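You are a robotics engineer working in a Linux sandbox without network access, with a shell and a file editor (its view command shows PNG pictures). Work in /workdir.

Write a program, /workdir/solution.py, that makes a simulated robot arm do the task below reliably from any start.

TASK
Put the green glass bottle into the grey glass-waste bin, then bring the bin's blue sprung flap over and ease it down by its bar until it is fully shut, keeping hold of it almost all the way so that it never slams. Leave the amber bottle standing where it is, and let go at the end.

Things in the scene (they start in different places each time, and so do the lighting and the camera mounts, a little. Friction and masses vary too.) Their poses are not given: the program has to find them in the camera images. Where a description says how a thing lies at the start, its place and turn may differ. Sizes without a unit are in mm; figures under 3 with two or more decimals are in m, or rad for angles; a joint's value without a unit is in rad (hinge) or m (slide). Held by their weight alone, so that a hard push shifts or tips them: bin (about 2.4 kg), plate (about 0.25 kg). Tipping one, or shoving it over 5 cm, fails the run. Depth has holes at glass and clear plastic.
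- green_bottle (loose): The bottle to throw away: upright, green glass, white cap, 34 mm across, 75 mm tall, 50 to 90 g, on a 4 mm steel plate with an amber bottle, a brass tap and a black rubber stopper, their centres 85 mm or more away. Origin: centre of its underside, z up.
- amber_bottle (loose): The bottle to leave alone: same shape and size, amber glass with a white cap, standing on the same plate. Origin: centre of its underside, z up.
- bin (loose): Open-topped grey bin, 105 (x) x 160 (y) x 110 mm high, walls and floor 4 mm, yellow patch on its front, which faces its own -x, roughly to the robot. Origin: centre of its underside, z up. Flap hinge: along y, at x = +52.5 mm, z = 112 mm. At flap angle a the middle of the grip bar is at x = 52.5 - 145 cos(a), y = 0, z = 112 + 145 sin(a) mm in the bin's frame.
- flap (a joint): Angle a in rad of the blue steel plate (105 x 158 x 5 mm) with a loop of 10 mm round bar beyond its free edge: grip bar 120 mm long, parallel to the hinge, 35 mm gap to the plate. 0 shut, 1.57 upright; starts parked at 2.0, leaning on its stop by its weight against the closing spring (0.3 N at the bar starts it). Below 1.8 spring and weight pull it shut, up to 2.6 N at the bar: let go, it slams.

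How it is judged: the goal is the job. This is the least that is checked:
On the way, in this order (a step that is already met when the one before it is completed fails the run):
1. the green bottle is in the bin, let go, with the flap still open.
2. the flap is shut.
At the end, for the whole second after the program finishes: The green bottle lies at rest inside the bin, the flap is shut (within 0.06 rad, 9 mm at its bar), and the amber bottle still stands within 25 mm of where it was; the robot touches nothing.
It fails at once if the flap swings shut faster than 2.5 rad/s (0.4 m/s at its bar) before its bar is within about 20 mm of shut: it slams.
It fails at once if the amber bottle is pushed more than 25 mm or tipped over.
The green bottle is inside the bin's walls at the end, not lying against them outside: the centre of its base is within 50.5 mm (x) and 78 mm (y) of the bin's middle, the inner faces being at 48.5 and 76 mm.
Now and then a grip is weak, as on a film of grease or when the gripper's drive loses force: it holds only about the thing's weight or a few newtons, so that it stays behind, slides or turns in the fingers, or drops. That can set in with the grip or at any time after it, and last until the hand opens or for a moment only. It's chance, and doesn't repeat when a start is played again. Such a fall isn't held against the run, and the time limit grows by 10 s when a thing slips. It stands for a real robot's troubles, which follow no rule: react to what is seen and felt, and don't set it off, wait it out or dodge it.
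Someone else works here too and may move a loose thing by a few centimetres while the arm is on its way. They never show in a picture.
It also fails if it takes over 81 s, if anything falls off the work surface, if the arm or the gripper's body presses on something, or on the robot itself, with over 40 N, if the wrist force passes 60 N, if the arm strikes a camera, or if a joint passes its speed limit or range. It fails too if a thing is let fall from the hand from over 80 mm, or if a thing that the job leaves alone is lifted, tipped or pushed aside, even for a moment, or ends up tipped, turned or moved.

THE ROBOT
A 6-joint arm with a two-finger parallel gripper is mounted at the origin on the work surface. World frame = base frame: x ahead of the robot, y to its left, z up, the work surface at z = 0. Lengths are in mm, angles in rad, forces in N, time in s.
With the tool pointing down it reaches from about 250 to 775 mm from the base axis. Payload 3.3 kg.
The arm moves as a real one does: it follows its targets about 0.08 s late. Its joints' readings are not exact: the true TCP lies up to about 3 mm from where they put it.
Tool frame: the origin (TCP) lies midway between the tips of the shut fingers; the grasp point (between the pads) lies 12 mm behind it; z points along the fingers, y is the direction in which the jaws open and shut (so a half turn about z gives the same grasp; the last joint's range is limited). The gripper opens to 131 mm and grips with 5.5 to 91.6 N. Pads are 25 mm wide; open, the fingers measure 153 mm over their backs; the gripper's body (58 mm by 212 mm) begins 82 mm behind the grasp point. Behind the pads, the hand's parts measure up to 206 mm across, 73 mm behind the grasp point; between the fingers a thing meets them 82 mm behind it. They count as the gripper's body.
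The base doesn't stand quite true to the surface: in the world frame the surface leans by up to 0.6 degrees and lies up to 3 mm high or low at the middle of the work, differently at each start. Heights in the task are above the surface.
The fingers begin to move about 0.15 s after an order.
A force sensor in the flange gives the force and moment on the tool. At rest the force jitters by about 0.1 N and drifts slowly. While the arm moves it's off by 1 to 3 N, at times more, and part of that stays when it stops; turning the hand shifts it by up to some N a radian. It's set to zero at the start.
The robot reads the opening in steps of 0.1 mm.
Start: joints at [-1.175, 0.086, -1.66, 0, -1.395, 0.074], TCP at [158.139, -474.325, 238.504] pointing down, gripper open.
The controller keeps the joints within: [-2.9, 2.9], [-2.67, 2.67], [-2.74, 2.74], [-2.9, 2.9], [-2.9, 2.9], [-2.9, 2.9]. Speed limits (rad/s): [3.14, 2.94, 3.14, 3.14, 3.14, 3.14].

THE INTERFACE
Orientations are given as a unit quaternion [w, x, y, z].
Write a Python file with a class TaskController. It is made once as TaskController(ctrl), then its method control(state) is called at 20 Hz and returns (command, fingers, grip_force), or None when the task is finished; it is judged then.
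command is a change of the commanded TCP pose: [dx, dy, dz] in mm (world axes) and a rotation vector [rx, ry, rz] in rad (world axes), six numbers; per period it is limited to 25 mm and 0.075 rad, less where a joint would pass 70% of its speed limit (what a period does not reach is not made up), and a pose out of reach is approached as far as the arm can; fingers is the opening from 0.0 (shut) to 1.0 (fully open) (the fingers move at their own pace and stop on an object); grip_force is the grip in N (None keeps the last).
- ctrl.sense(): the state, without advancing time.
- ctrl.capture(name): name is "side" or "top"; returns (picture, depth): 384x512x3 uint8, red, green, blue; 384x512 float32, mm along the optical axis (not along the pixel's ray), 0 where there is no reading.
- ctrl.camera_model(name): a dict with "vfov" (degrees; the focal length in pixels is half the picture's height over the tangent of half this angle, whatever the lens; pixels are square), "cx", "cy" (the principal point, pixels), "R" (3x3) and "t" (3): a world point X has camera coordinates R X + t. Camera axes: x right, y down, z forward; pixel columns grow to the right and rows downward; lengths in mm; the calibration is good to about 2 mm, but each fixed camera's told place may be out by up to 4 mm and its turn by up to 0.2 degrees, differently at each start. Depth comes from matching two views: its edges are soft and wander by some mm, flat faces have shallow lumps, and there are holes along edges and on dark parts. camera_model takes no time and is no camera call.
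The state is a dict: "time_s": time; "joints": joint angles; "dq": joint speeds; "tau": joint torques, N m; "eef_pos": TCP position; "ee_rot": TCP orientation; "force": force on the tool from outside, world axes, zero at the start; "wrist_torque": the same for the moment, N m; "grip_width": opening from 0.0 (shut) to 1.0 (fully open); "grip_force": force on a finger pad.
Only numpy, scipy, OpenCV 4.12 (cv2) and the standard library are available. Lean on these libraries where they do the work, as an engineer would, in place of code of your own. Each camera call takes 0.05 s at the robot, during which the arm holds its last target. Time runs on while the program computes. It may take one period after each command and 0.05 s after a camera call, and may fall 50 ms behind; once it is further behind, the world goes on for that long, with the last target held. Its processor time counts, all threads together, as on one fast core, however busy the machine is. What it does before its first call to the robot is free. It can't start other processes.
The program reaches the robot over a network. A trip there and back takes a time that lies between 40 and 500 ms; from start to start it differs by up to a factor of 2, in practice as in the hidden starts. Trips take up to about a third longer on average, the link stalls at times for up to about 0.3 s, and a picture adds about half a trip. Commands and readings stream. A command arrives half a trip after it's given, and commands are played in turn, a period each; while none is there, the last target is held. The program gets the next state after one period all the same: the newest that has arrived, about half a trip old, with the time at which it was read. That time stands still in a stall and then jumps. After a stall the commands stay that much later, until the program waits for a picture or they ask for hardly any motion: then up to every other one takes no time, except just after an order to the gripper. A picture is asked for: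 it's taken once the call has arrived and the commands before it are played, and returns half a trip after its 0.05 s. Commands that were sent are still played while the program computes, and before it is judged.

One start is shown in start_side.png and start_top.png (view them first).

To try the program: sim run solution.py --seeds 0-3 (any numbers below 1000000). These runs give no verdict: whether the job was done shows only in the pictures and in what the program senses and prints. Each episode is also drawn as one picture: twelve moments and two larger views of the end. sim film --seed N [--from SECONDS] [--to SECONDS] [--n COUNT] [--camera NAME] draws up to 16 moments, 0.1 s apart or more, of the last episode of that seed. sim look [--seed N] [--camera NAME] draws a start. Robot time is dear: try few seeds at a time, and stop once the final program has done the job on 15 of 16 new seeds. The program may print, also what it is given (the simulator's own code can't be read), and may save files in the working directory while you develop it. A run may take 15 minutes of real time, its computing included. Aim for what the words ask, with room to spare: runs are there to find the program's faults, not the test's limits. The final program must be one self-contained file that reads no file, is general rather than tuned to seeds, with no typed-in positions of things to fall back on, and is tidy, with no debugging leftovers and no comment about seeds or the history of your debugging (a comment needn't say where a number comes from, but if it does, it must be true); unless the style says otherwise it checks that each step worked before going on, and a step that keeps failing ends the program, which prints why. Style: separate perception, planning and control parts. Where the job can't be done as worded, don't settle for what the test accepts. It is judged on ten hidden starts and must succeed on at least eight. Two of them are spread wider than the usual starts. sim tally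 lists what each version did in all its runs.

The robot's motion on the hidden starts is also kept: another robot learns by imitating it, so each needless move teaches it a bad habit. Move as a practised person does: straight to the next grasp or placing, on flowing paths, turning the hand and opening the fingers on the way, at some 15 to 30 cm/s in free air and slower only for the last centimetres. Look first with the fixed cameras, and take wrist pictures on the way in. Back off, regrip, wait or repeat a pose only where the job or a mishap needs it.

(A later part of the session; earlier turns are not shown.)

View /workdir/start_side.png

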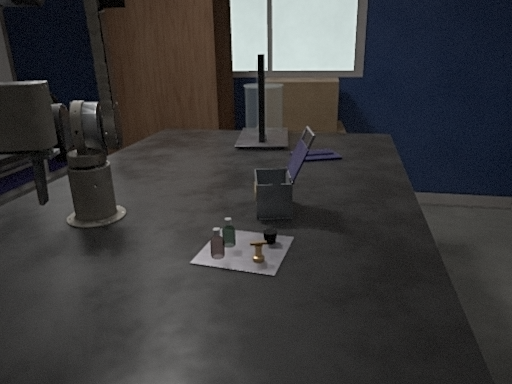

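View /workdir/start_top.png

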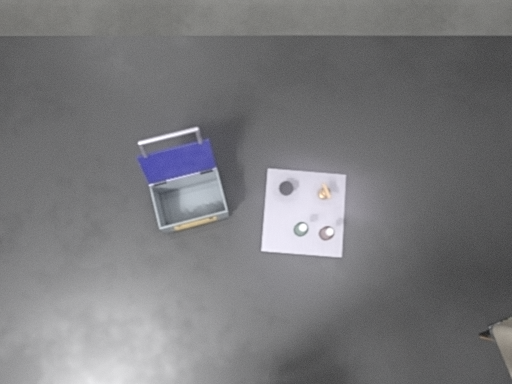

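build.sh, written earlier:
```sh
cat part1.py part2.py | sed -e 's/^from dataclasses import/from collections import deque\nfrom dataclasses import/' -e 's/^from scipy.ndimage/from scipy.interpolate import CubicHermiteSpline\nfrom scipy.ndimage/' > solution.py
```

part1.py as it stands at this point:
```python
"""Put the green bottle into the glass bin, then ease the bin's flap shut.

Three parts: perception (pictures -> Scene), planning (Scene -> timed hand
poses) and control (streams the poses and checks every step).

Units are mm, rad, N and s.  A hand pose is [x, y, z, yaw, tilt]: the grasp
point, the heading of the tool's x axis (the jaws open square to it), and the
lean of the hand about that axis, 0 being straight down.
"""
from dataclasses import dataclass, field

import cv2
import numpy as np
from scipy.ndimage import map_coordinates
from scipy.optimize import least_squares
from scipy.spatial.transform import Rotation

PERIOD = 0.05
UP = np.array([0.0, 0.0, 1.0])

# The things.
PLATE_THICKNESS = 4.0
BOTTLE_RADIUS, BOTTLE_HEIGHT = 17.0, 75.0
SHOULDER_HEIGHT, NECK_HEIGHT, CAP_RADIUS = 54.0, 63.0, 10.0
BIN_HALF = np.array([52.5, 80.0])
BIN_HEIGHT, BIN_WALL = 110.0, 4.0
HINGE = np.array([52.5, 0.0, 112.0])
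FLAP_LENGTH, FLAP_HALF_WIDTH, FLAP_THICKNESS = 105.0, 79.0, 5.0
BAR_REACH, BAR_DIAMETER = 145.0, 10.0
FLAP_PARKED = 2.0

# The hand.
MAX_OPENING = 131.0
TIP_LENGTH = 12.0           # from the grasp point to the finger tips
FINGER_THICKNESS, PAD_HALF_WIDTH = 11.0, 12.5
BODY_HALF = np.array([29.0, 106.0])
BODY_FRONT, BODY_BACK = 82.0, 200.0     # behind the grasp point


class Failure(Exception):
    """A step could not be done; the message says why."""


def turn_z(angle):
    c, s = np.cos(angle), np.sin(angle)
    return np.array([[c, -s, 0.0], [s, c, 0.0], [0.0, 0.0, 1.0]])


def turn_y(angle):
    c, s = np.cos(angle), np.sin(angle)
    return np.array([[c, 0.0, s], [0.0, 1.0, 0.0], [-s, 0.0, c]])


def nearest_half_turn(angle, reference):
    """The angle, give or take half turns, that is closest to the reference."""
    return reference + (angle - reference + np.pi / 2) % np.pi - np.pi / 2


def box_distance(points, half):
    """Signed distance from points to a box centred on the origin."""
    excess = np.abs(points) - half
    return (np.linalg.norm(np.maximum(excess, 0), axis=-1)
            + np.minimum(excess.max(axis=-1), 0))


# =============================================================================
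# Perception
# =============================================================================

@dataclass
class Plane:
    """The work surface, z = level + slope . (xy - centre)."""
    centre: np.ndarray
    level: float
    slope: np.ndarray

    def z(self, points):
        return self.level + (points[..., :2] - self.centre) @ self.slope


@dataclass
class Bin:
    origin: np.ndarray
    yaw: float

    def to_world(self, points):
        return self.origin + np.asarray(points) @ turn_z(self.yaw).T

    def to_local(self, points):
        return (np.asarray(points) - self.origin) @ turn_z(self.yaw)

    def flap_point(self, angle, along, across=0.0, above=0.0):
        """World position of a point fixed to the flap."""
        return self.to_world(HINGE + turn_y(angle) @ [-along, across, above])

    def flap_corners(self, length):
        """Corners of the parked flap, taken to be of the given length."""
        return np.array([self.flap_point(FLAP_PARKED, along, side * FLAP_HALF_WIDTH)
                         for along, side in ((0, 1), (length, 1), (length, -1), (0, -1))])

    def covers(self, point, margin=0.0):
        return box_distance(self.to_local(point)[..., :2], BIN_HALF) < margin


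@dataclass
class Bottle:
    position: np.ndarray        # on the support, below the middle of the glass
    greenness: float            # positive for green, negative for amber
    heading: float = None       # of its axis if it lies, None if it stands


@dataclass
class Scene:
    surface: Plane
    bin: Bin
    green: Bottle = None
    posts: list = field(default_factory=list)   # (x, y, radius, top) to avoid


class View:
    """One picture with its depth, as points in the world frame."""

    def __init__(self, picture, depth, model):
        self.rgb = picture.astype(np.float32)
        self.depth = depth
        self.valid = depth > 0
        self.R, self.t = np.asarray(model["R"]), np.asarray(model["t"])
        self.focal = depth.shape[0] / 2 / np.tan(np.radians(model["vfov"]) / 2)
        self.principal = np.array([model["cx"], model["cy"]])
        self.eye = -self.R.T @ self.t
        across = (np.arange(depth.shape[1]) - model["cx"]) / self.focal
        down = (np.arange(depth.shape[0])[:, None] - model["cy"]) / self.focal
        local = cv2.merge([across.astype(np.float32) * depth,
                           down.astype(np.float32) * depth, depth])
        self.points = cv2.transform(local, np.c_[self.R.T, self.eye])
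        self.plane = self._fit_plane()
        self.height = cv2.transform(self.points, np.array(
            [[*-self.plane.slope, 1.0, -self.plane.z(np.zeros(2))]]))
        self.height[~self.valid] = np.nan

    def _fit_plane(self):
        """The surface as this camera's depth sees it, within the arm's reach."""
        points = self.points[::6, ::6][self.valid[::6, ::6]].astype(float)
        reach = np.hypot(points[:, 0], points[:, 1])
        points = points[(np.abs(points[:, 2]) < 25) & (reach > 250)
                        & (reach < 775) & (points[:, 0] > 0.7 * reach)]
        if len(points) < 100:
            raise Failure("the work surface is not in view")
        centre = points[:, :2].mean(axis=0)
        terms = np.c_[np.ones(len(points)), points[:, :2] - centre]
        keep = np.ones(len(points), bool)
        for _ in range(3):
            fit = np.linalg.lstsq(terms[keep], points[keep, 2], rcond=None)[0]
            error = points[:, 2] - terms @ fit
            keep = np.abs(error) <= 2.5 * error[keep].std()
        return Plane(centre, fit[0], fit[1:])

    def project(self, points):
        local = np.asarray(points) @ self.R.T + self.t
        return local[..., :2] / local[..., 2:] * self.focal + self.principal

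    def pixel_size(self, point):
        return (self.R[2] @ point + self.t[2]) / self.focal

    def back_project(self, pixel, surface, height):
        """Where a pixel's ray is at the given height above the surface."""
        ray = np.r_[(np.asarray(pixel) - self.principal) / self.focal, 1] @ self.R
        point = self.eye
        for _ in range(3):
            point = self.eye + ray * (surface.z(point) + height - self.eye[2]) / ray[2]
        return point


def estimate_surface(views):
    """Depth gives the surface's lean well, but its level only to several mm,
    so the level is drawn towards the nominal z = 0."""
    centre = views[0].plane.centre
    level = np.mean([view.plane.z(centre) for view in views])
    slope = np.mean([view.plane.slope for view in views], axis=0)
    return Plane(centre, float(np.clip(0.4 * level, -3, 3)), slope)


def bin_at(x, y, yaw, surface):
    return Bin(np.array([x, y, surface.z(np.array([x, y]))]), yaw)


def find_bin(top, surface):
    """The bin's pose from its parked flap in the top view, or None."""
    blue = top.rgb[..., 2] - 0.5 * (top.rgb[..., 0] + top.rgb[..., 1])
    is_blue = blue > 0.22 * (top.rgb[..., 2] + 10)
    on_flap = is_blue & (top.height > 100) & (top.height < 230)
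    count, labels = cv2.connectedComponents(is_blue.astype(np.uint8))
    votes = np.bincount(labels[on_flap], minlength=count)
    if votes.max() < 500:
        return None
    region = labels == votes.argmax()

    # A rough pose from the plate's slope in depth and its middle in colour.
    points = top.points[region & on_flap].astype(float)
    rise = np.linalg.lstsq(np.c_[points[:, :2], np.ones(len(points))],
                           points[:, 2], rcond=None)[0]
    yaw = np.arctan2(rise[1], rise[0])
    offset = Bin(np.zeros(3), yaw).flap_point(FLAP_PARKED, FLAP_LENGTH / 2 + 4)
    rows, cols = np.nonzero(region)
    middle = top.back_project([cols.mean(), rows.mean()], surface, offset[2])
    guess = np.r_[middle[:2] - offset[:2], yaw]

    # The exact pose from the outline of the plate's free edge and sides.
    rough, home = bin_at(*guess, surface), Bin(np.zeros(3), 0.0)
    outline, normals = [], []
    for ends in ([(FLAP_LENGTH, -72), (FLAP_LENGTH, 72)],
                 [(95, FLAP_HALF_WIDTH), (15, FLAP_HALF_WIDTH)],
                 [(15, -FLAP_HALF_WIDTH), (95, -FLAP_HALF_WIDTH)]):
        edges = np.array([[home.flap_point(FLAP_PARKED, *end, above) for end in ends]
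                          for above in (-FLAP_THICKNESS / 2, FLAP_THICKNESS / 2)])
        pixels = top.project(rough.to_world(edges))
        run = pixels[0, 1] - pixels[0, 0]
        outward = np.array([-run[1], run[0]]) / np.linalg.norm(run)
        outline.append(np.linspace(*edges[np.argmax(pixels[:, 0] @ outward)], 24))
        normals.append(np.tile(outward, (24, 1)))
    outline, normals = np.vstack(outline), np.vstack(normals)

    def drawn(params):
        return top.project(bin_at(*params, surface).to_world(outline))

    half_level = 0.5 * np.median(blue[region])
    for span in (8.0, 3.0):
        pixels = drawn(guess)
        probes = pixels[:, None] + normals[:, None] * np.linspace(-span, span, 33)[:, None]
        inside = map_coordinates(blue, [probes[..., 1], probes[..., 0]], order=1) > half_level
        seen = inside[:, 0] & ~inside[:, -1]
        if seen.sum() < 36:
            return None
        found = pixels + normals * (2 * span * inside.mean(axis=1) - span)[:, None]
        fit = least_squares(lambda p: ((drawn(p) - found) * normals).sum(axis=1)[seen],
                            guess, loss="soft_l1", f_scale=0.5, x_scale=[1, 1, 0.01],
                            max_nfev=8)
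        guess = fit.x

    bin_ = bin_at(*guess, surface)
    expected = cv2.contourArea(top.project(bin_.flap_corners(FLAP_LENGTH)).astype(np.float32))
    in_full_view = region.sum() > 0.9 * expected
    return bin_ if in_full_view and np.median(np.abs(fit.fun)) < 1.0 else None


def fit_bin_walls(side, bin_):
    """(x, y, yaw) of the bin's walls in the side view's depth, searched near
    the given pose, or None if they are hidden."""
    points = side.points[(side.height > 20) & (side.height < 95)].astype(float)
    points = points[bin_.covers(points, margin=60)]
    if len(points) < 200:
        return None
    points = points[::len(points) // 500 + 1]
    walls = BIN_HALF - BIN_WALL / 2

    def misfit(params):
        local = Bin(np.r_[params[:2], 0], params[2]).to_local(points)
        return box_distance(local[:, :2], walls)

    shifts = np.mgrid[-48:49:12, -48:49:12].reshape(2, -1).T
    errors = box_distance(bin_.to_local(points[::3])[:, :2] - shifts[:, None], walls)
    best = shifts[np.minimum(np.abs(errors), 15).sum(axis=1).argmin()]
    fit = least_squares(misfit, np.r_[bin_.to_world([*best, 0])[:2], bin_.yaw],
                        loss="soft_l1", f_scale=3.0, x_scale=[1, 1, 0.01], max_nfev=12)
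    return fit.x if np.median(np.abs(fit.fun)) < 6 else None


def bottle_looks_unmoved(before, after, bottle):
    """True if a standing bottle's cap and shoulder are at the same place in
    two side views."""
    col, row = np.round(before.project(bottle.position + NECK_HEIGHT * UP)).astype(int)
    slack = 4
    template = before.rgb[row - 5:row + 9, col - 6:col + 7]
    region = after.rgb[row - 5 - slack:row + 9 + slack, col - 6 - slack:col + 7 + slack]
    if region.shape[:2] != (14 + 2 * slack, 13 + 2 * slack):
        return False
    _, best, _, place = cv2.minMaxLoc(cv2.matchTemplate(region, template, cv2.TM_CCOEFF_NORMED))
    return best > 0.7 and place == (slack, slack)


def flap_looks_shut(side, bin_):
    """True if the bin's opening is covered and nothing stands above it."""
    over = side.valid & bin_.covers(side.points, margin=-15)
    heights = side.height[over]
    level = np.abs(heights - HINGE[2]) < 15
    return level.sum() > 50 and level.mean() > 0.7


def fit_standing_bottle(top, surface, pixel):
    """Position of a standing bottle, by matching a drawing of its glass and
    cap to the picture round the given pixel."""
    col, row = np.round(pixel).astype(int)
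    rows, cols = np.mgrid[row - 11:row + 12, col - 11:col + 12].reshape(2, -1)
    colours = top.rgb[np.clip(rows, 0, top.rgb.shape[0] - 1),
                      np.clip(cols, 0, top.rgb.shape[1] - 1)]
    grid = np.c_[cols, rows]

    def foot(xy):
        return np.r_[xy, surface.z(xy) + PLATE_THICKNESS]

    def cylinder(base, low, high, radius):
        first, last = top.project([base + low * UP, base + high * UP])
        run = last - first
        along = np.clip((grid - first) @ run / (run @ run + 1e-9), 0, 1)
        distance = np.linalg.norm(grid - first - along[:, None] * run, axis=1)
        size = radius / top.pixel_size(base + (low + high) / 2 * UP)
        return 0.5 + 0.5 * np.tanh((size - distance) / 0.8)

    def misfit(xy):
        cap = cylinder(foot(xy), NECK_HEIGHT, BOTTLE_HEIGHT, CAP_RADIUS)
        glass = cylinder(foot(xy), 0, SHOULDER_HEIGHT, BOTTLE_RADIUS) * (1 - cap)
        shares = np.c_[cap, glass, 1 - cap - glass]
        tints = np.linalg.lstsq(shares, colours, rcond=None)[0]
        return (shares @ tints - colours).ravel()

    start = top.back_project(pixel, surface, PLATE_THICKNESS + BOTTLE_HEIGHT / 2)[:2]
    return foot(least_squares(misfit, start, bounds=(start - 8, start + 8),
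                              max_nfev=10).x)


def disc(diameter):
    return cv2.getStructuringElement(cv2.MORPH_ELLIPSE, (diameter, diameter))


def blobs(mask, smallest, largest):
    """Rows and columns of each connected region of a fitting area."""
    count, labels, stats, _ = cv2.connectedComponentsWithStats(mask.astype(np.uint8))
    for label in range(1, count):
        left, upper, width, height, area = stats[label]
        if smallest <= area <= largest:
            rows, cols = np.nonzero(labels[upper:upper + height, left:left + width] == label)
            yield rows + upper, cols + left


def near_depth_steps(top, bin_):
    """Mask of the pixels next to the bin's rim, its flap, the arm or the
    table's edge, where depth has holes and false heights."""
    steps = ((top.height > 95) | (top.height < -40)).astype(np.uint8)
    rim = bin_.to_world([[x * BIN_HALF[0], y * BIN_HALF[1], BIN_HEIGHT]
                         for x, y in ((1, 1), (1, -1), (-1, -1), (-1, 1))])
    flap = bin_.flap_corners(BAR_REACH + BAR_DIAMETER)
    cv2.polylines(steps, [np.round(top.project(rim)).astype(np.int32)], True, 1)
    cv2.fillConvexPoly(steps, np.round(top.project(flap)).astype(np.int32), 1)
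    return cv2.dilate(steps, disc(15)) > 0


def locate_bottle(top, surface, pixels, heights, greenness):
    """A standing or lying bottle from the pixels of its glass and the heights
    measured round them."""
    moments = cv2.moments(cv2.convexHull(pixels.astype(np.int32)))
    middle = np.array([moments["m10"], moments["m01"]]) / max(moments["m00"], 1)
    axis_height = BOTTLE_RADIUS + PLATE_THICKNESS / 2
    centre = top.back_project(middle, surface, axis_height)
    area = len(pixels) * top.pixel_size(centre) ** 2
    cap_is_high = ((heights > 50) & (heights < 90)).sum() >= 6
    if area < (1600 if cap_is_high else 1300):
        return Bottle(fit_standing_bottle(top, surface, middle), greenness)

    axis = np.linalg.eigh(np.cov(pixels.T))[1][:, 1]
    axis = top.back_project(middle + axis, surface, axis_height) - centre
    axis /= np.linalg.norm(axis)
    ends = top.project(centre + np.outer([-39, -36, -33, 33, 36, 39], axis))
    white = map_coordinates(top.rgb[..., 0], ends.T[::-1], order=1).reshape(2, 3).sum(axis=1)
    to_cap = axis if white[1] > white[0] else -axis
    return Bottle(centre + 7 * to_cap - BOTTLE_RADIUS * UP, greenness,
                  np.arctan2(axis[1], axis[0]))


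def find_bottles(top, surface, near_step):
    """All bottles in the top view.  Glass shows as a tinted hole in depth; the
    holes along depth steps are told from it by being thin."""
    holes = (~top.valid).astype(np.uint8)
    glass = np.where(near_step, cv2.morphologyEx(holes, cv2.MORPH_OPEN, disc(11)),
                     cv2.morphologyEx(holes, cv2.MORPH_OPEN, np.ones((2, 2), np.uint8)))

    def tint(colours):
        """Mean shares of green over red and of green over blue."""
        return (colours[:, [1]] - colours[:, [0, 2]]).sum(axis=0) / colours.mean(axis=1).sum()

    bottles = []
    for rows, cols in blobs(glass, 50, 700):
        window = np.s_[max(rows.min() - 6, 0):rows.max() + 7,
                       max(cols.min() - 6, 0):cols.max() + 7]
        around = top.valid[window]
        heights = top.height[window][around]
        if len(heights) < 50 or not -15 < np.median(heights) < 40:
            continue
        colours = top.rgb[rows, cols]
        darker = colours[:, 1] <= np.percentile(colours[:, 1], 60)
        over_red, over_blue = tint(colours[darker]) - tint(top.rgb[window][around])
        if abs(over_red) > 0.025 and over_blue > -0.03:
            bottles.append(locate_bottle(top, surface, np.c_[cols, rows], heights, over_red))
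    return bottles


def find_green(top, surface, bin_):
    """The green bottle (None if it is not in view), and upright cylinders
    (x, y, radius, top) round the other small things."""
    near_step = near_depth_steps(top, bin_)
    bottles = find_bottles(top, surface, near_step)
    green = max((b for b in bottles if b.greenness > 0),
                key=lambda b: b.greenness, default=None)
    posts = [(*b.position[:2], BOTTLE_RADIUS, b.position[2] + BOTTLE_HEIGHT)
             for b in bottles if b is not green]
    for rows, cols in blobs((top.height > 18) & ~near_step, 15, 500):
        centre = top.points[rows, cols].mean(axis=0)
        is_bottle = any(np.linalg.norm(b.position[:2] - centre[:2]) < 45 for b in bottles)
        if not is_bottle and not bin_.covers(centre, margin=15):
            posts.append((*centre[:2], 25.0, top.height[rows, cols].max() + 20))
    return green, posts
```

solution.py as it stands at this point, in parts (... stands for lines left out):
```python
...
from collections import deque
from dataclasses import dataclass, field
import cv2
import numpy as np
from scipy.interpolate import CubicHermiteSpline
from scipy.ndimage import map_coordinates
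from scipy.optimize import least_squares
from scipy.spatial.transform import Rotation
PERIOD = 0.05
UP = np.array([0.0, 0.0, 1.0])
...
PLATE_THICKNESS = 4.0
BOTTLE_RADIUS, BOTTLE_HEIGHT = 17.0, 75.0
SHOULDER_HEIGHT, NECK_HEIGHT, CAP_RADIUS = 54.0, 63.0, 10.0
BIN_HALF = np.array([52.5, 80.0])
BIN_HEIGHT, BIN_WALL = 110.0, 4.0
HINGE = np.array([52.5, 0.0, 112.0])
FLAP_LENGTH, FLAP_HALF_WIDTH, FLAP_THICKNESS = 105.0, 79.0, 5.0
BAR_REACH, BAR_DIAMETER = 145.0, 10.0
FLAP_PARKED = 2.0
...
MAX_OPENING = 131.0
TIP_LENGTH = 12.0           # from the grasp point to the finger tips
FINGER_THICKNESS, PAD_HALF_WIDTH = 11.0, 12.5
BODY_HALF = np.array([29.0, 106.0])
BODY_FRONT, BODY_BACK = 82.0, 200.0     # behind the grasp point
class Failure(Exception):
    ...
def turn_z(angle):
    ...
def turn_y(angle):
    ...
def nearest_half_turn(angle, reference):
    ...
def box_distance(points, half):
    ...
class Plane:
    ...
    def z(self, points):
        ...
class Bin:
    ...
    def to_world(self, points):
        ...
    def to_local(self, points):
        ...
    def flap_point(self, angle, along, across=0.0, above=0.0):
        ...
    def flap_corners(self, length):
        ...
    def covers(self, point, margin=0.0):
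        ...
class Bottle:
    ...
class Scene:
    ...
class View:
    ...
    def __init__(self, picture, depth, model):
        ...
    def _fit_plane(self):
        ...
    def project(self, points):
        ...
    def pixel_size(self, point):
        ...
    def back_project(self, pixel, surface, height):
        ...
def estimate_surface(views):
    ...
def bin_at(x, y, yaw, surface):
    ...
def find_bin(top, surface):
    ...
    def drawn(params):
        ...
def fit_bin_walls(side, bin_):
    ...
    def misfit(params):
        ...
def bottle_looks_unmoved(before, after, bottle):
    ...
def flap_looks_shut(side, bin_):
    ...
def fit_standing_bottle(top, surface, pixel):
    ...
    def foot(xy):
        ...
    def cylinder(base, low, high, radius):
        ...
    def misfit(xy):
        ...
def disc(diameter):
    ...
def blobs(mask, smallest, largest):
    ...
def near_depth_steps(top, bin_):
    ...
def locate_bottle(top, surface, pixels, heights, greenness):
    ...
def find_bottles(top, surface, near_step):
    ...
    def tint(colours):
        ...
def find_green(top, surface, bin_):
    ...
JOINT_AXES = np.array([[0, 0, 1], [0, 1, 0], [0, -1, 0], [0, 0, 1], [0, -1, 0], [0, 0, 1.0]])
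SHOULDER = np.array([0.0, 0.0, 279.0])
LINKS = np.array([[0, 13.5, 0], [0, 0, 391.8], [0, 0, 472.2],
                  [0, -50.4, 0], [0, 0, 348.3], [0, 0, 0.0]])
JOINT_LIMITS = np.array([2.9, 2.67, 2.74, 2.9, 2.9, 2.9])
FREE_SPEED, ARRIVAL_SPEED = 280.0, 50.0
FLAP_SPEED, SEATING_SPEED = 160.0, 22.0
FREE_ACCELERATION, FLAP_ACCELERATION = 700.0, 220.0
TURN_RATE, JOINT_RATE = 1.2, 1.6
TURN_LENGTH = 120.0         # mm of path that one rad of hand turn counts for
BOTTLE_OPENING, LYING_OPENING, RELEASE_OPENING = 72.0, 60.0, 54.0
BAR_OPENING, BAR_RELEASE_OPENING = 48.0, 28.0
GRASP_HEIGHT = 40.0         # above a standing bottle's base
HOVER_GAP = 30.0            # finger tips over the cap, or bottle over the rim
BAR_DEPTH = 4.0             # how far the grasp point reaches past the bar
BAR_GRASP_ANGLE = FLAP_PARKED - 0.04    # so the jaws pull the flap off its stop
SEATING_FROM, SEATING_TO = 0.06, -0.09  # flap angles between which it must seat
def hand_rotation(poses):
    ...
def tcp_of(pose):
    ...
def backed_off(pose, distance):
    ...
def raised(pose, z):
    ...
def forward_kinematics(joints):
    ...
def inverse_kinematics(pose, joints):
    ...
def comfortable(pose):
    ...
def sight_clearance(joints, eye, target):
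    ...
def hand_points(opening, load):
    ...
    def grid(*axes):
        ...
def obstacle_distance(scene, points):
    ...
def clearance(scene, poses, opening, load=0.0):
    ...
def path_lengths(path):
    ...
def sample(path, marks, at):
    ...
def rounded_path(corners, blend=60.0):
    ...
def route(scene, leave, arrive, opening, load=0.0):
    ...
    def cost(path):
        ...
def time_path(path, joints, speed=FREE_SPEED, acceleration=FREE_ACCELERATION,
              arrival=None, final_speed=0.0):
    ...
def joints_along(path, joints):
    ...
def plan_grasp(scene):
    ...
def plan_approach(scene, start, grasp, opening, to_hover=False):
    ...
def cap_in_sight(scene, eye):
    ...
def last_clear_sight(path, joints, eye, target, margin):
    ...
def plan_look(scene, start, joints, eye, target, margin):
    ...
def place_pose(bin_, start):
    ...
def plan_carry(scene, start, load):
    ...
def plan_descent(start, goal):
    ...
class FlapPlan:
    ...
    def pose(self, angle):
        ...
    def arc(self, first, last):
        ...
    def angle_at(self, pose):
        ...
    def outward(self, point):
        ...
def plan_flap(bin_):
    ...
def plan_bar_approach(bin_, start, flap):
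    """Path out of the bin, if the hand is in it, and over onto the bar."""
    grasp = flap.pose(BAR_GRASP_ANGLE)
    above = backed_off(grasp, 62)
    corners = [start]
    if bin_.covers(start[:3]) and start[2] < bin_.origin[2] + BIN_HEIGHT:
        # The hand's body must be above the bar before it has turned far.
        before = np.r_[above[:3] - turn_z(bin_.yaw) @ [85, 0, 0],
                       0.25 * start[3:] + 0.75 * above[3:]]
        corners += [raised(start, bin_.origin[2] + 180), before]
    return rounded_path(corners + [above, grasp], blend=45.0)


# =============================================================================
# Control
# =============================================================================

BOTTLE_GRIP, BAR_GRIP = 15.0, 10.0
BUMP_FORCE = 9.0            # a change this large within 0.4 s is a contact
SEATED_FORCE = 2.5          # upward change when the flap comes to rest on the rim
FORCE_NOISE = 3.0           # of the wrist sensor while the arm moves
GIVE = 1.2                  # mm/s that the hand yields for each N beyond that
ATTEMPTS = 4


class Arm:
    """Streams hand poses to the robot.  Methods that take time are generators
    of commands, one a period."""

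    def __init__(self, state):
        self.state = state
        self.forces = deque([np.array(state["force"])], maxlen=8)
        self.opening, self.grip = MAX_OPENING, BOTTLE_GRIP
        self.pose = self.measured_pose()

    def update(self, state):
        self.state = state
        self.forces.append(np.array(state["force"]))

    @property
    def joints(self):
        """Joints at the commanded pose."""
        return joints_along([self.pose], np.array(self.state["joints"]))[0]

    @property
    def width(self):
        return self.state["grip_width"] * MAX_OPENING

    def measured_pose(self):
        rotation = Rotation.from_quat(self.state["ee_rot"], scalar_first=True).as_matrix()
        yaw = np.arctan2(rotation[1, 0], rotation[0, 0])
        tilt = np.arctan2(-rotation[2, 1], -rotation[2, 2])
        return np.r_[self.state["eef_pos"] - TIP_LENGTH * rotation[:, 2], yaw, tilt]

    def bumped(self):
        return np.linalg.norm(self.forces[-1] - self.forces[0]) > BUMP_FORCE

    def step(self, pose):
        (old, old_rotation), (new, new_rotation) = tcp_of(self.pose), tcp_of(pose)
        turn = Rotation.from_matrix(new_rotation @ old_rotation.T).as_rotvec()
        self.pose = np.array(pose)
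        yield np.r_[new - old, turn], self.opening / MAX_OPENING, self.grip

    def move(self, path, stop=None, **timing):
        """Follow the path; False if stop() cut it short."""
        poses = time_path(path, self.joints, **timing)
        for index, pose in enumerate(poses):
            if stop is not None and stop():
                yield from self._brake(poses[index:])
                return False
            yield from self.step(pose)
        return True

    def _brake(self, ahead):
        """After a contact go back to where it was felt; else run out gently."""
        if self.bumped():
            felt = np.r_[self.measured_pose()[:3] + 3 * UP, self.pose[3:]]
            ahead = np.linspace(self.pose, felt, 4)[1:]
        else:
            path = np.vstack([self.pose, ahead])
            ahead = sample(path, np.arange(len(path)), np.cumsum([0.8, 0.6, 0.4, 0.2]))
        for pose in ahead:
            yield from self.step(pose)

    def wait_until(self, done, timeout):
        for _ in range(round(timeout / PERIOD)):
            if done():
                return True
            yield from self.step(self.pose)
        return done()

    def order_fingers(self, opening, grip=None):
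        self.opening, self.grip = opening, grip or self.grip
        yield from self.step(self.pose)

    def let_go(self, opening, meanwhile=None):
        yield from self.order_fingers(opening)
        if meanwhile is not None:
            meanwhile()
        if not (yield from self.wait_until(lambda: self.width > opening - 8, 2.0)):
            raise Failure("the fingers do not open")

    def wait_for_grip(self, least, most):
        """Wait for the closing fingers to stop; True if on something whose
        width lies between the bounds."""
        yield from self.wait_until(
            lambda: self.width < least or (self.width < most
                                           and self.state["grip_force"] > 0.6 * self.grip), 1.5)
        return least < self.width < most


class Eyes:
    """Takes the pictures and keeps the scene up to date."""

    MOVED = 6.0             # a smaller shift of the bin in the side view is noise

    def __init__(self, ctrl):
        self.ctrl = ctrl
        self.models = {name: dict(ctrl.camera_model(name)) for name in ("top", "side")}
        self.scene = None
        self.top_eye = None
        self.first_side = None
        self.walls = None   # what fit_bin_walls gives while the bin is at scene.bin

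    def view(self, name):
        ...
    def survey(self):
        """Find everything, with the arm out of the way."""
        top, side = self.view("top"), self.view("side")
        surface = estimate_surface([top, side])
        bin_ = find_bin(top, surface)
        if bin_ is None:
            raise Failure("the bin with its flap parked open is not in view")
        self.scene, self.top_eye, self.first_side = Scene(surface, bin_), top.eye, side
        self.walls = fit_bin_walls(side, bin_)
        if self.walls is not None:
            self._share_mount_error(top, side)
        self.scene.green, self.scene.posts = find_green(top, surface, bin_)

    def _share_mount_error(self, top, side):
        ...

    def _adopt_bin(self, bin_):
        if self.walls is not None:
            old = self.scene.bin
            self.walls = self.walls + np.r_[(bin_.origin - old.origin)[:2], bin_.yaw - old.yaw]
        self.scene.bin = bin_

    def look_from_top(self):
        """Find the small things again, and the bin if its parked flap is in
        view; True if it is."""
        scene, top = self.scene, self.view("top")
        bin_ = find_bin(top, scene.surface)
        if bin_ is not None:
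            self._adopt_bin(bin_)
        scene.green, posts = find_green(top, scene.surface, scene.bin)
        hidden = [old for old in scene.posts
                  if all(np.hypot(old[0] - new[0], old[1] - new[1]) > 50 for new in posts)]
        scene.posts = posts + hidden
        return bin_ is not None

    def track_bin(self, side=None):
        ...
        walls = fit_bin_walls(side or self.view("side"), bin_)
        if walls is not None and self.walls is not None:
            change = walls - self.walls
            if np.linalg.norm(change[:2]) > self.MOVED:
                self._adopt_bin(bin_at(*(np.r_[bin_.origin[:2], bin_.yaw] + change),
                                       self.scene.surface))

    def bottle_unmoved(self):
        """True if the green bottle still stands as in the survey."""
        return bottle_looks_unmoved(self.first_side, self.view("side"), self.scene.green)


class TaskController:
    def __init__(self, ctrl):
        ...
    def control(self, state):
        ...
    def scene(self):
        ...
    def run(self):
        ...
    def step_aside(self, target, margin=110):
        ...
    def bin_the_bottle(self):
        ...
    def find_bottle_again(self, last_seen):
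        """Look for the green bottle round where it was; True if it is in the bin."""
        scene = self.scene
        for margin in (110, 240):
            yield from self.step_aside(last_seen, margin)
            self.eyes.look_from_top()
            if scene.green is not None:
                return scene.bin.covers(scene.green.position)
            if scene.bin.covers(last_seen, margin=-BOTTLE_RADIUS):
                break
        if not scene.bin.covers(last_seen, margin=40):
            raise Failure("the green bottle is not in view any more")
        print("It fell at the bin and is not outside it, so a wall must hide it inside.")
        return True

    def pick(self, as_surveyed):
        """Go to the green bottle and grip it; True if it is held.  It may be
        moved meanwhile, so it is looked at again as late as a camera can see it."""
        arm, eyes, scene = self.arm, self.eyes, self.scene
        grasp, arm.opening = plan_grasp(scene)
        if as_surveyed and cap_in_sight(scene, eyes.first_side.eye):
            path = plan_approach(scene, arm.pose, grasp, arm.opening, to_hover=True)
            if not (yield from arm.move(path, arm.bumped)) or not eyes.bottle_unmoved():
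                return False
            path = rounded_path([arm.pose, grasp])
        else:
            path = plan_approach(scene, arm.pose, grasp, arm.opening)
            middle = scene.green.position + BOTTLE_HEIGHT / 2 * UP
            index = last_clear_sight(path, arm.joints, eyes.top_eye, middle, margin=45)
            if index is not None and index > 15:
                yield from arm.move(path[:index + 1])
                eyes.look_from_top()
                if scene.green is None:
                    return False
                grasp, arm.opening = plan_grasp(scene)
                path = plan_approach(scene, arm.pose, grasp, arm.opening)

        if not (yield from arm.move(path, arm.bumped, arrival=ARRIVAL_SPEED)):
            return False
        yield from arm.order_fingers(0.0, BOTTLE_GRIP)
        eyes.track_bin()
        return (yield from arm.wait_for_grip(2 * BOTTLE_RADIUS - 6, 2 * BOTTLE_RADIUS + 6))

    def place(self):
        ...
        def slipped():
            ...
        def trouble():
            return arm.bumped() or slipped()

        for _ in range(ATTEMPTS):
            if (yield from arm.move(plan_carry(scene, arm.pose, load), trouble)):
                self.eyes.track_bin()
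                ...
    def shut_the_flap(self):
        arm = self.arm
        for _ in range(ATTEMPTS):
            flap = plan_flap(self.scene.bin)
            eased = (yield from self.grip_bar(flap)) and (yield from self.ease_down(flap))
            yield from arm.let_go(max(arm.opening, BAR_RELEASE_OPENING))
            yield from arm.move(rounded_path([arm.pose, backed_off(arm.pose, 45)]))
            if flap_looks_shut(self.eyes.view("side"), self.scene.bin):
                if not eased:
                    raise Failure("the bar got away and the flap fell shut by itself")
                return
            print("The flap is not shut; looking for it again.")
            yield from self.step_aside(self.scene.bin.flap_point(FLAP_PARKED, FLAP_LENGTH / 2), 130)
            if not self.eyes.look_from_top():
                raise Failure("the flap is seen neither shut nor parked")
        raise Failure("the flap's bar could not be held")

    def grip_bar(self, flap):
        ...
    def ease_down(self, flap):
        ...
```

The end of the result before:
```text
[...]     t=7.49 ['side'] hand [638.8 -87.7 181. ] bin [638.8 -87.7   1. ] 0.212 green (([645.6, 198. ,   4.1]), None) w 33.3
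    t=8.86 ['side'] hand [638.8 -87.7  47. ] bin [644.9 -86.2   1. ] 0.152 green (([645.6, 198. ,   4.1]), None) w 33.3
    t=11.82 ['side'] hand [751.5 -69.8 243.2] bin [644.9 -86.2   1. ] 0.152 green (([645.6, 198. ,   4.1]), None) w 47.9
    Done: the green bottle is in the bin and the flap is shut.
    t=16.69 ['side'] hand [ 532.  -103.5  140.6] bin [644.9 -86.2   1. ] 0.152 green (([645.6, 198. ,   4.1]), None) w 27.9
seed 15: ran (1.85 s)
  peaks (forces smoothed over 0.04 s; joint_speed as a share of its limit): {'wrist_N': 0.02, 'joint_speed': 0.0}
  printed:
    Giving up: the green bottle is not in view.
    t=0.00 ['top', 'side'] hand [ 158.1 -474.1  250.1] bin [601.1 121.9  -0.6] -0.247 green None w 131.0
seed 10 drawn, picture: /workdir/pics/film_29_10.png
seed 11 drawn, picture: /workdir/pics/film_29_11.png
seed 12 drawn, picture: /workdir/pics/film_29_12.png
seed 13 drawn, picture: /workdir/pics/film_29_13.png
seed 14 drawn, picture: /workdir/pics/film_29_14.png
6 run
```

```bash
cd /workdir; cat > t4.py <<'E'
import pickle,glob
from solution import *
np.set_printoptions(suppress=True,precision=3,linewidth=170)
class C:
    def __init__(s,d): s.d=d
    def camera_model(s,n): return s.d['models'][n]
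    def capture(s,n): return [p for p in s.d['pics'] if p[0]==n][0][3]
for f in sorted(glob.glob('data/r_*')):
    d=pickle.load(open(f,'rb'));e=Eyes(C(d));e.survey();sc=e.scene
    S=[View(*p[3],d['models']['side']) for p in d['pics'] if p[0]=='side']
    W=[fit_bin_walls(s,sc.bin) for s in S[1:]]
    print(f[-8:],sc.bin.origin.round(),[None if w is None else ((w-e.walls)*[1,1,100]).round(1).tolist() for w in W])
    if sc.green is None:
        T=View(*C(d).capture('top'),d['models']['top']);ns=near_depth_steps(T,sc.bin)
        print(find_bottles(T,sc.surface,ns))
        a=T.rgb[...,::-1].astype('u1');b=a.copy();b[ns]//=2;b[~T.valid]=(0,0,255)
        cv2.imwrite('pics/z.png',cv2.resize(np.hstack([x[60:260,140:400] for x in (a,b)]),None,fx=4,fy=4,interpolation=cv2.INTER_NEAREST))
E
python3 t4.py
```

View /workdir/pics/z.png

```text
3772.pkl [575. 176.   3.] [[-1.8, 0.2, 2.1], [-0.9, -0.2, 0.5], [-0.4, 0.9, -2.6]]
4883.pkl [435. -41.  -1.] [[-2.6, -0.6, -0.9], [-1.1, 0.1, -1.3], [-1.5, -0.3, 2.0]]
5529.pkl [ 568. -110.   -1.] [[-12.0, 21.3, 0.4], [-12.9, 20.9, 1.2], [-11.0, 22.4, 1.9]]
5790.pkl [501.  90.   2.] [[-1.2, 0.8, -0.7], [-0.6, -0.1, -0.3], [-1.2, 0.6, -0.3]]
7660.pkl [ 595. -279.   -2.] [[-2.5, 0.6, 0.2], [-0.2, -0.1, 1.2], [-1.6, 0.3, 4.0]]
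9346.pkl [424.  46.   1.] [[17.7, -8.9, 1.5], [15.9, -8.8, 2.0], [16.6, -9.3, -0.2]]
3797.pkl [439. 129.   1.] [[-2.0, 0.4, -0.2], [0.3, 0.5, -2.6], [-0.5, 0.6, -1.3]]
5742.pkl [ 546. -129.   -1.] [[0.1, -0.4, 0.3], [-0.9, 0.6, 2.2], [-0.7, 0.5, 3.3]]
6842.pkl [545. 176.   0.] [[4.3, 11.8, -0.3], [5.3, 11.2, 0.5], [6.7, 12.4, -2.0]]
7054.pkl [ 633. -224.   -0.] [[-18.2, -10.4, -1.7], [-19.1, -10.2, -1.9], [-21.1, -11.8, 2.2]]
1835.pkl [500. 176.   2.] [[0.3, -0.9, 2.5], [1.6, -0.4, 4.7], [1.0, -0.5, 1.7], [-0.4, -0.1, -0.1], [1.0, -0.3, 0.1], [-0.6, 2.3, -2.1]]
2816.pkl [ 622. -215.    0.] [[-17.6, -27.8, -0.8], [-18.2, -27.6, -1.8], [-17.8, -27.4, -1.0], [-19.4, -27.2, -0.5], [-17.7, -27.7, -0.4], [-15.2, -24.4, 1.2]]
0028.pkl [ 447. -103.    1.] [[0.1, 0.3, -2.0], [-0.3, -0.2, -1.3], [0.3, 1.2, -2.2], [0.1, 0.3, -2.0], [1.4, 0.4, -1.6]]
1810.pkl [595.  68.   0.] [[4.4, -6.4, -31.5], None, [0.7, 1.0, 0.9], [-0.6, 1.0, 1.3], [0.0, 0.9, -0.0], [-0.1, 1.8, -4.4]]
4318.pkl [601. 122.  -1.] []
[Bottle(position=array([ 652.052, -183.1  ,    1.186]), greenness=np.float32(-0.02511102), heading=None)]
8057.pkl [639. -88.   1.] [[0.7, 0.3, -2.0], [-0.2, -0.5, -1.8], [0.0, -0.3, -1.4], [6.0, 1.5, -6.0], [1.0, 0.4, 0.6], [4.3, 5.4, -1.0]]
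```

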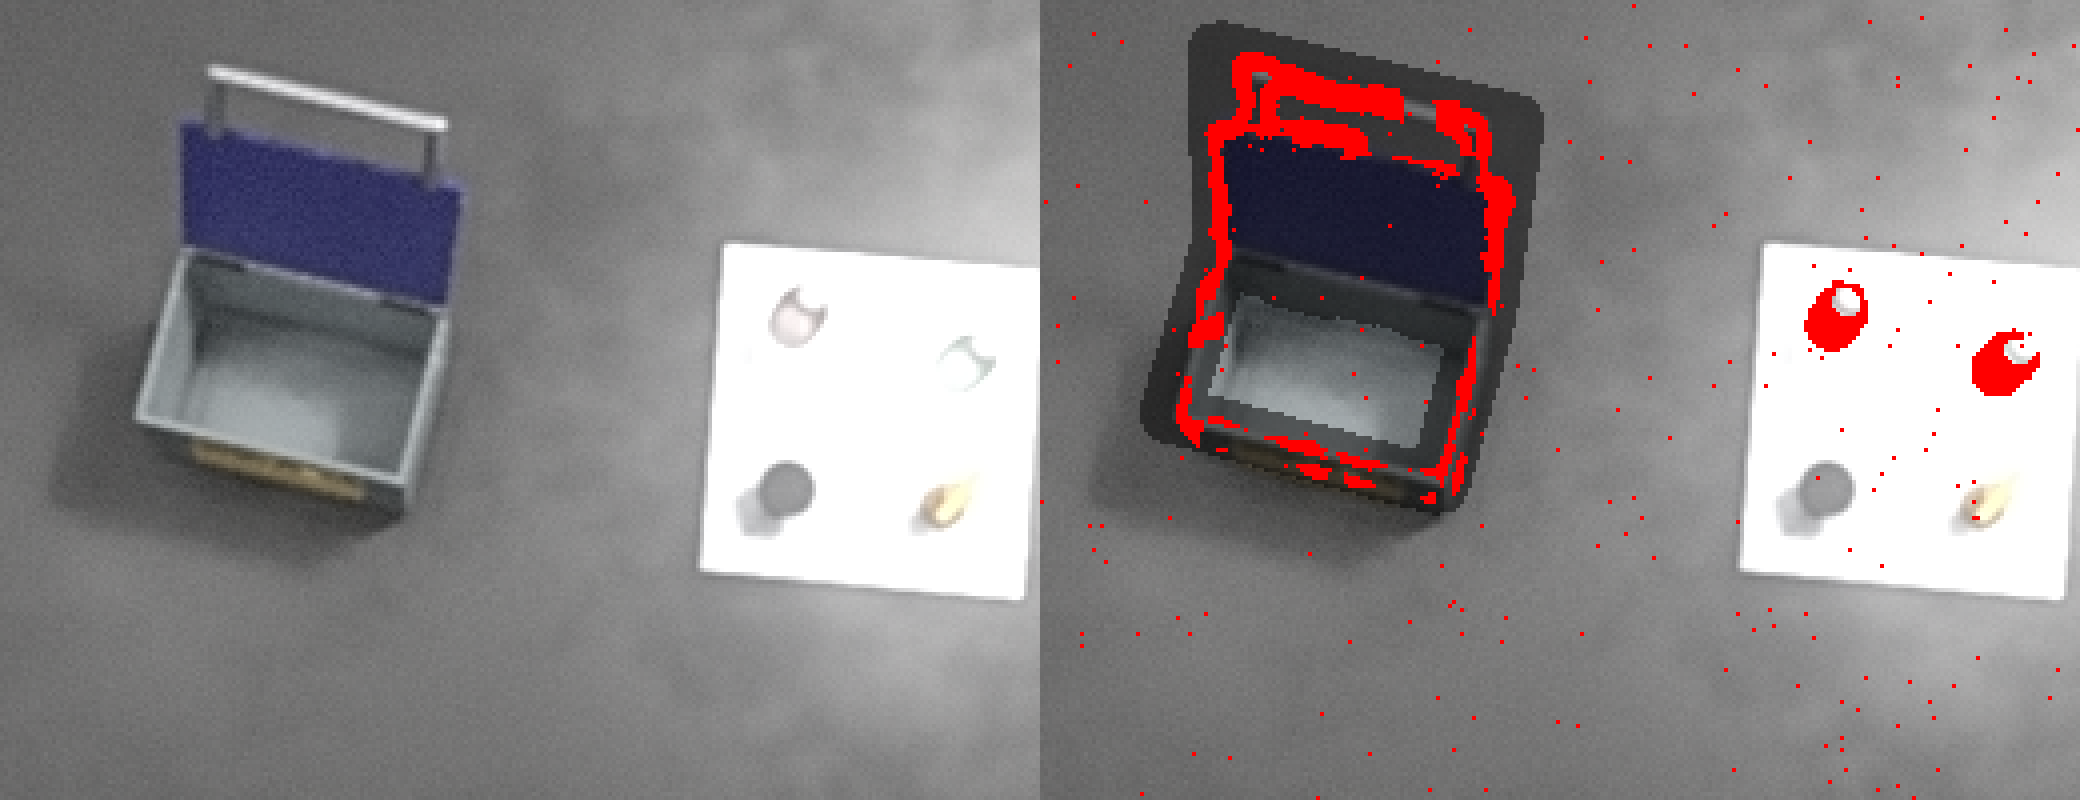

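```bash
cd /workdir; python3 - <<'E'
def between(a,b,new):
    global s
    i=s.index(a);j=s.index(b,i) if b else len(s)
    s=s[:i]+new+s[j:]
s=open('part1.py').read()
between("def fit_bin_walls","def bottle_looks",'''def fit_bin_walls(side, bin_):
    """(x, y) of the bin's walls in the side view's depth, searched near the
    given pose, and the number of points that lie on them."""
    points = side.points[(side.height > 20) & (side.height < 95)].astype(float)
    points = bin_.to_local(points[bin_.covers(points, margin=60)])[:, :2]
    if len(points) < 100:
        return bin_.origin[:2], 0
    walls = BIN_HALF - BIN_WALL / 2
    shifts = np.mgrid[-48:49:8, -48:49:8].reshape(2, -1).T
    errors = box_distance(points[::len(points) // 150 + 1] - shifts[:, None], walls)
    fit = least_squares(lambda shift: box_distance(points - shift, walls),
                        shifts[np.minimum(np.abs(errors), 15).sum(axis=1).argmin()] + 0.5,
                        loss="soft_l1", f_scale=3.0, x_scale=10.0, max_nfev=15)
    return bin_.to_world([*fit.x, 0])[:2], int((np.abs(fit.fun) < 8).sum())


''')
s=s.replace('''    cap to the picture round the given pixel."""''','''    cap to the picture round the given pixel.  The holes in depth count as a
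    fourth colour, which still tells where glare washes the picture out."""''')
s=s.replace('''    colours = top.rgb[np.clip(rows, 0, top.rgb.shape[0] - 1),
                      np.clip(cols, 0, top.rgb.shape[1] - 1)]
''','''    patch = np.clip(rows, 0, top.rgb.shape[0] - 1), np.clip(cols, 0, top.rgb.shape[1] - 1)
    colours = np.c_[top.rgb[patch], HOLE_W * top.valid[patch]]
''').replace("PERIOD = 0.05","PERIOD = 0.05\nHOLE_W = 50.0")
between("def find_bottles","    posts = [(*b",'''def tint(colours):
    """Mean shares of green over red and of green over blue."""
    return (colours[:, [1]] - colours[:, [0, 2]]).sum(axis=0) / colours.mean(axis=1).sum()


def find_bottles(top, surface, near_step):
    """All bottles in the top view.  Glass shows as a hole in depth; next to a
    depth step, which has thin holes of its own, it must be thick and tinted."""
    holes = (~top.valid).astype(np.uint8)
    glass = np.where(near_step, cv2.morphologyEx(holes, cv2.MORPH_OPEN, disc(11)),
                     cv2.morphologyEx(holes, cv2.MORPH_OPEN, np.ones((2, 2), np.uint8)))
    bottles = []
    for rows, cols in blobs(glass, 50, 700):
        window = np.s_[max(rows.min() - 6, 0):rows.max() + 7,
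                       max(cols.min() - 6, 0):cols.max() + 7]
        around = top.valid[window]
        heights = top.height[window][around]
        if len(heights) < 50 or not -15 < np.median(heights) < 40:
            continue
        colours = top.rgb[rows, cols]
        darker = colours[:, 1] <= np.percentile(colours[:, 1], 60)
        over_red, over_blue = tint(colours[darker]) - tint(top.rgb[window][around])
        tinted = abs(over_red) > 0.025 and over_blue > -0.03
        washed_out = np.median(colours) > 170 and not near_step[rows, cols].any()
        if tinted or washed_out:
            bottles.append(locate_bottle(top, surface, np.c_[cols, rows], heights, over_red))
    return bottles


def side_greenness(side, bottle, others):
    """Tint of as much of a standing bottle's glass as the side view shows
    apart from the others; 0 if it shows none."""
    def silhouette(thing, radius, low, high):
        mask = np.zeros(side.depth.shape, np.uint8)
        corners = [thing.position + x * radius * side.R[0] + z * UP
                   for x, z in ((-1, low), (1, low), (1, high), (-1, high))]
        return cv2.fillConvexPoly(mask, np.round(side.project(corners)).astype(np.int32), 1) > 0

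    glass = silhouette(bottle, BOTTLE_RADIUS - 5, 5, SHOULDER_HEIGHT) & ~side.valid
    for other in others:
        glass &= ~silhouette(other, BOTTLE_RADIUS + 6, -10, BOTTLE_HEIGHT)
    if bottle.heading is not None or glass.sum() < 15:
        return 0.0
    return tint(side.rgb[glass])[0] * min(glass.sum() / 100, 1.0)


def find_green(top, side, surface, bin_):
    """The green bottle (None if it is not in view), and upright cylinders
    (x, y, radius, top) round the other small things."""
    near_step = near_depth_steps(top, bin_)
    bottles = find_bottles(top, surface, near_step)
    for bottle in bottles:
        if abs(bottle.greenness) < 0.05:
            bottle.greenness += side_greenness(side, bottle, [b for b in bottles if b is not bottle])
    green = max(bottles, key=lambda b: b.greenness, default=None)
    if green is not None:
        amber_is_another = min(b.greenness for b in bottles) < green.greenness - 0.03
        if green.greenness < (-0.02 if amber_is_another else 0.02):
            green = None
''')
open('part1.py','w').write(s)
s=open('part2.py').read()
s=s.replace('''        self.walls = None   # what fit_bin_walls gives while the bin is at scene.bin
''','''        self.wall_bias = None       # of the side view's fit against the top view's
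        self.wall_points = None     # how many the side view shows when nothing hides them
''').replace("MOVED = 6.0 ","MOVED = 9.0 ")
between("        self.walls = fit_bin_walls(side, bin_)","    def look_from_top",'''        walls, self.wall_points = fit_bin_walls(side, bin_)
        self._share_mount_error(top, side, walls)
        self.wall_bias = walls - bin_.origin[:2]
        self.scene.green, self.scene.posts = find_green(top, side, surface, bin_)

    def _share_mount_error(self, top, side, walls):
        """Across the side camera's line of sight both cameras place the bin
        about equally well, so shift the top one by half their disagreement."""
        bin_ = self.scene.bin
        across = np.cross(bin_.origin - side.eye, UP)
        across /= np.linalg.norm(across)
        shift = across * np.clip((walls - bin_.origin[:2]) @ across[:2] / 2, -4, 4)
        self.models["top"]["t"] = top.t = top.t - top.R @ shift
        top.eye = top.eye + shift
        bin_.origin = bin_.origin + shift

''')
between("    def look_from_top","    def bottle_unmoved",'''    def bin_from_top(self, top=None):
        """Find the bin again by its parked flap; True if that is in view."""
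        bin_ = find_bin(top or self.view("top"), self.scene.surface)
        self.scene.bin = bin_ or self.scene.bin
        return bin_ is not None

    def bin_from_side(self):
        """Follow the bin, if the side view shows clearly that it was moved."""
        bin_ = self.scene.bin
        walls, points = fit_bin_walls(self.view("side"), bin_)
        place = walls - self.wall_bias
        if (points > 0.75 * self.wall_points > 0
                and np.linalg.norm(place - bin_.origin[:2]) > self.MOVED):
            self.scene.bin = bin_at(*place, bin_.yaw, self.scene.surface)

    def all_from_top(self):
        """Find the bin and the small things again; hidden ones are kept."""
        scene, top = self.scene, self.view("top")
        self.bin_from_top(top)
        scene.green, posts = find_green(top, self.first_side, scene.surface, scene.bin)
        hidden = [old for old in scene.posts
                  if all(np.hypot(old[0] - new[0], old[1] - new[1]) > 50 for new in posts)]
        scene.posts = posts + hidden

''')
s=s.replace("if not self.eyes.look_from_top():","if not self.eyes.bin_from_top():").replace("look_from_top","all_from_top")
s=s.replace("        eyes.track_bin()\n        return (yield from arm.wait_for_grip(2","        eyes.bin_from_top()\n        return (yield from arm.wait_for_grip(2").replace("track_bin","bin_from_side")
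open('part2.py','w').write(s)
E
sh build.sh; cat > t4.py <<'E'
import pickle,glob
import solution
from solution import *
np.set_printoptions(suppress=True,precision=3,linewidth=170)
class C:
    def __init__(s,d): s.d=d
    def camera_model(s,n): return s.d['models'][n]
    def capture(s,n): return [p for p in s.d['pics'] if p[0]==n][0][3]
for f in sorted(glob.glob('data/r_*')):
    d=pickle.load(open(f,'rb'));e=Eyes(C(d));e.survey();sc=e.scene
    S=[View(*p[3],d['models']['side']) for p in d['pics'] if p[0]=='side']
    W=[fit_bin_walls(s,sc.bin) for s in S[1:]]
    print(f[-8:],sc.bin.origin.round(),e.wall_bias.round(1),[((w-e.wall_bias-sc.bin.origin[:2]).round(1).tolist(),round(n/e.wall_points,2)) for w,n in W])
    T=e.view('top');ns=near_depth_steps(T,sc.bin);R=[]
    for w in(0,50,5000):
        solution.HOLE_W=w;R.append(find_bottles(T,sc.surface,ns))
    solution.HOLE_W=50
    print('     ',sc.green.position.round(),[(round(float(b.greenness),3),round(float(side_greenness(S[0],b,[o for o in R[1] if o is not b])),2),(b.position-a.position)[:2].round(1).tolist(),(c.position-a.position)[:2].round(1).tolist()) for a,b,c in zip(*R)],len(sc.posts))
E
python3 t4.py
```

```text
3772.pkl [575. 176.   3.] [  1.3 -10. ] [([-1.9, 0.4], 0.88), ([-0.8, 0.0], 1.01), ([-0.8, 0.8], 0.89)]
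      [ 546. -110.    5.] [(0.099, 0.06, [-0.0, 0.0], [-0.6, 0.6]), (-0.079, -0.02, [-0.0, 0.1], [-0.1, 0.6])] 3
4883.pkl [434. -41.  -1.] [ 4.1 -7. ] [([-1.3, -0.3], 0.8), ([0.1, 0.3], 1.04), ([0.7, 0.1], 0.72)]
      [499. 245.   3.] [(0.103, 0.18, [-0.1, 0.0], [-0.9, 0.2]), (-0.1, -0.12, [-0.0, 0.0], [-0.3, 0.3])] 3
5529.pkl [ 568. -110.   -1.] [1.1 5.8] [([-12.4, 21.2], 0.76), ([-13.4, 20.8], 0.95), ([-11.0, 22.4], 0.71)]
      [495. 156.   2.] [(-0.068, -0.24, [0.0, 0.1], [-0.1, 0.6]), (0.04, 0.06, [-0.1, 0.0], [-1.0, 0.1])] 4
5790.pkl [501.  90.   2.] [  4.1 -10.7] [([-1.7, 1.0], 0.89), ([-0.5, 0.1], 1.02), ([-1.8, 1.0], 0.92)]
      [ 543. -228.    6.] [(0.112, 0.2, [-0.1, 0.1], [-0.4, 0.8]), (-0.085, -0.3, [-0.0, 0.1], [-0.4, 1.2])] 3
7660.pkl [ 594. -279.   -2.] [ 3.3 -9.6] [([-1.8, 0.3], 0.78), ([0.5, -0.3], 1.03), ([-0.9, 0.3], 0.69)]
      [619.  51.   5.] [(0.082, 0.06, [-0.0, 0.0], [-0.0, 0.5]), (-0.086, -0.12, [-0.0, 0.1], [-1.1, 0.7])] 3
9346.pkl [424.  46.   1.] [ 0.  -3.7] [([17.8, -8.8], 0.88), ([16.0, -8.7], 1.0), ([16.6, -9.5], 0.88)]
      [ 467. -297.    2.] [(-0.174, -0.36, [-0.0, 0.1], [-0.2, 0.9]), (0.084, 0.09, [-0.1, 0.0], [-0.6, 0.1])] 3
3797.pkl [439. 129.   1.] [ 4.  -4.2] [([-1.4, 0.6], 0.81), ([0.5, 0.4], 0.94), ([-0.5, 0.7], 0.84)]
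      [ 381. -194.    5.] [(-0.082, -0.32, [-0.0, 0.1], [-0.3, 1.2]), (0.042, 0.11, [-0.0, 0.0], [-0.0, 0.1])] 3
5742.pkl [ 546. -129.   -1.] [-1.1  3.1] [([-0.1, -0.5], 0.78), ([-0.8, 0.4], 0.97), ([-0.3, 0.4], 0.75)]
      [536. 183.   5.] [(0.062, 0.15, [-0.1, 0.0], [-1.1, 0.1]), (-0.067, -0.04, [-0.1, 0.0], [-1.0, 0.3])] 3
6842.pkl [545. 176.   0.] [  3.1 -16.4] [([5.0, 11.8], 0.81), ([5.8, 11.4], 0.96), ([6.5, 12.4], 0.77)]
      [ 528. -187.    5.] [(-0.114, -0.27, [-0.1, 0.2], [-0.5, 1.3]), (0.084, 0.17, [-0.0, 0.1], [-0.3, 1.0])] 3
7054.pkl [ 634. -224.   -0.] [-2.9 -0.7] [([-20.1, -10.5], 0.72), ([-20.9, -10.4], 0.99), ([-22.3, -11.8], 0.64)]
      [623. -27.   3.] [(-0.135, 0.0, [-0.0, 0.0], [-0.3, 0.5]), (0.072, 0.0, [-0.1, 0.0], [-1.1, 0.3])] 3
1835.pkl [500. 176.   2.] [ 1.1 -1.5] [([0.8, -1.3], 1.03), ([1.9, -0.3], 0.69), ([1.2, -0.7], 1.0), ([-0.6, -0.1], 0.93), ([0.8, -0.2], 1.04), ([-1.0, 2.1], 0.91)]
      [ 435. -125.    5.] [(-0.108, -0.09, [-0.1, 0.1], [-0.9, 0.8]), (0.046, 0.06, [-0.0, 0.0], [-0.0, 0.2])] 4
2816.pkl [ 622. -215.    0.] [-1.1 -1.3] [([-17.5, -27.7], 1.06), ([-18.2, -27.5], 1.05), ([-18.0, -27.4], 1.03), ([-19.7, -27.2], 0.76), ([-17.5, -27.7], 1.04), ([-15.1, -24.6], 0.72)]
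      [622.  47.   5.] [(-0.068, -0.09, [-0.0, 0.1], [-0.0, 0.6]), (0.067, 0.1, [-0.0, 0.1], [-0.8, 0.5])] 3
0028.pkl [ 447. -103.    1.] [-0.5 -4.3] [([0.2, 0.5], 1.01), ([-0.0, -0.2], 1.01), ([0.1, 1.0], 0.82), ([0.4, 0.3], 0.99), ([1.4, 0.4], 0.81)]
      [428. 230.   4.] [(-0.106, -0.31, [-0.0, 0.0], [-0.8, 0.0]), (0.091, 0.01, [-0.0, 0.2], [-0.1, 1.7])] 3
1810.pkl [595.  68.   0.] [ 4.9 -8.2] [([-0.1, -0.1], 0.24), ([-8.0, -0.1], 0.05), ([1.0, 0.4], 1.02), ([0.0, 0.6], 0.86), ([0.4, 0.6], 1.03), ([-0.4, 1.4], 0.87)]
      [ 640. -242.    6.] [(-0.153, -0.26, [-0.1, 0.1], [-0.7, 0.9]), (0.101, 0.14, [-0.1, 0.1], [-0.5, 0.8])] 3
4318.pkl [601. 122.  -1.] [0.4 2. ] []
      [ 628. -288.    0.] [(-0.025, -0.26, [3.5, -1.8], [3.6, -1.6]), (0.007, 0.2, [7.6, -3.7], [7.9, -4.0])] 3
8057.pkl [639. -88.   1.] [-0.1 -6.7] [([0.6, 0.2], 1.0), ([0.2, -0.5], 1.0), ([0.5, -0.2], 1.01), ([3.1, 1.1], 0.78), ([0.9, 0.4], 0.99), ([4.0, 5.2], 0.71)]
      [645. 198.   4.] [(0.066, 0.09, [-0.0, 0.1], [-1.2, 0.5]), (-0.106, -0.27, [-0.1, 0.0], [-1.8, 0.4])] 4
```

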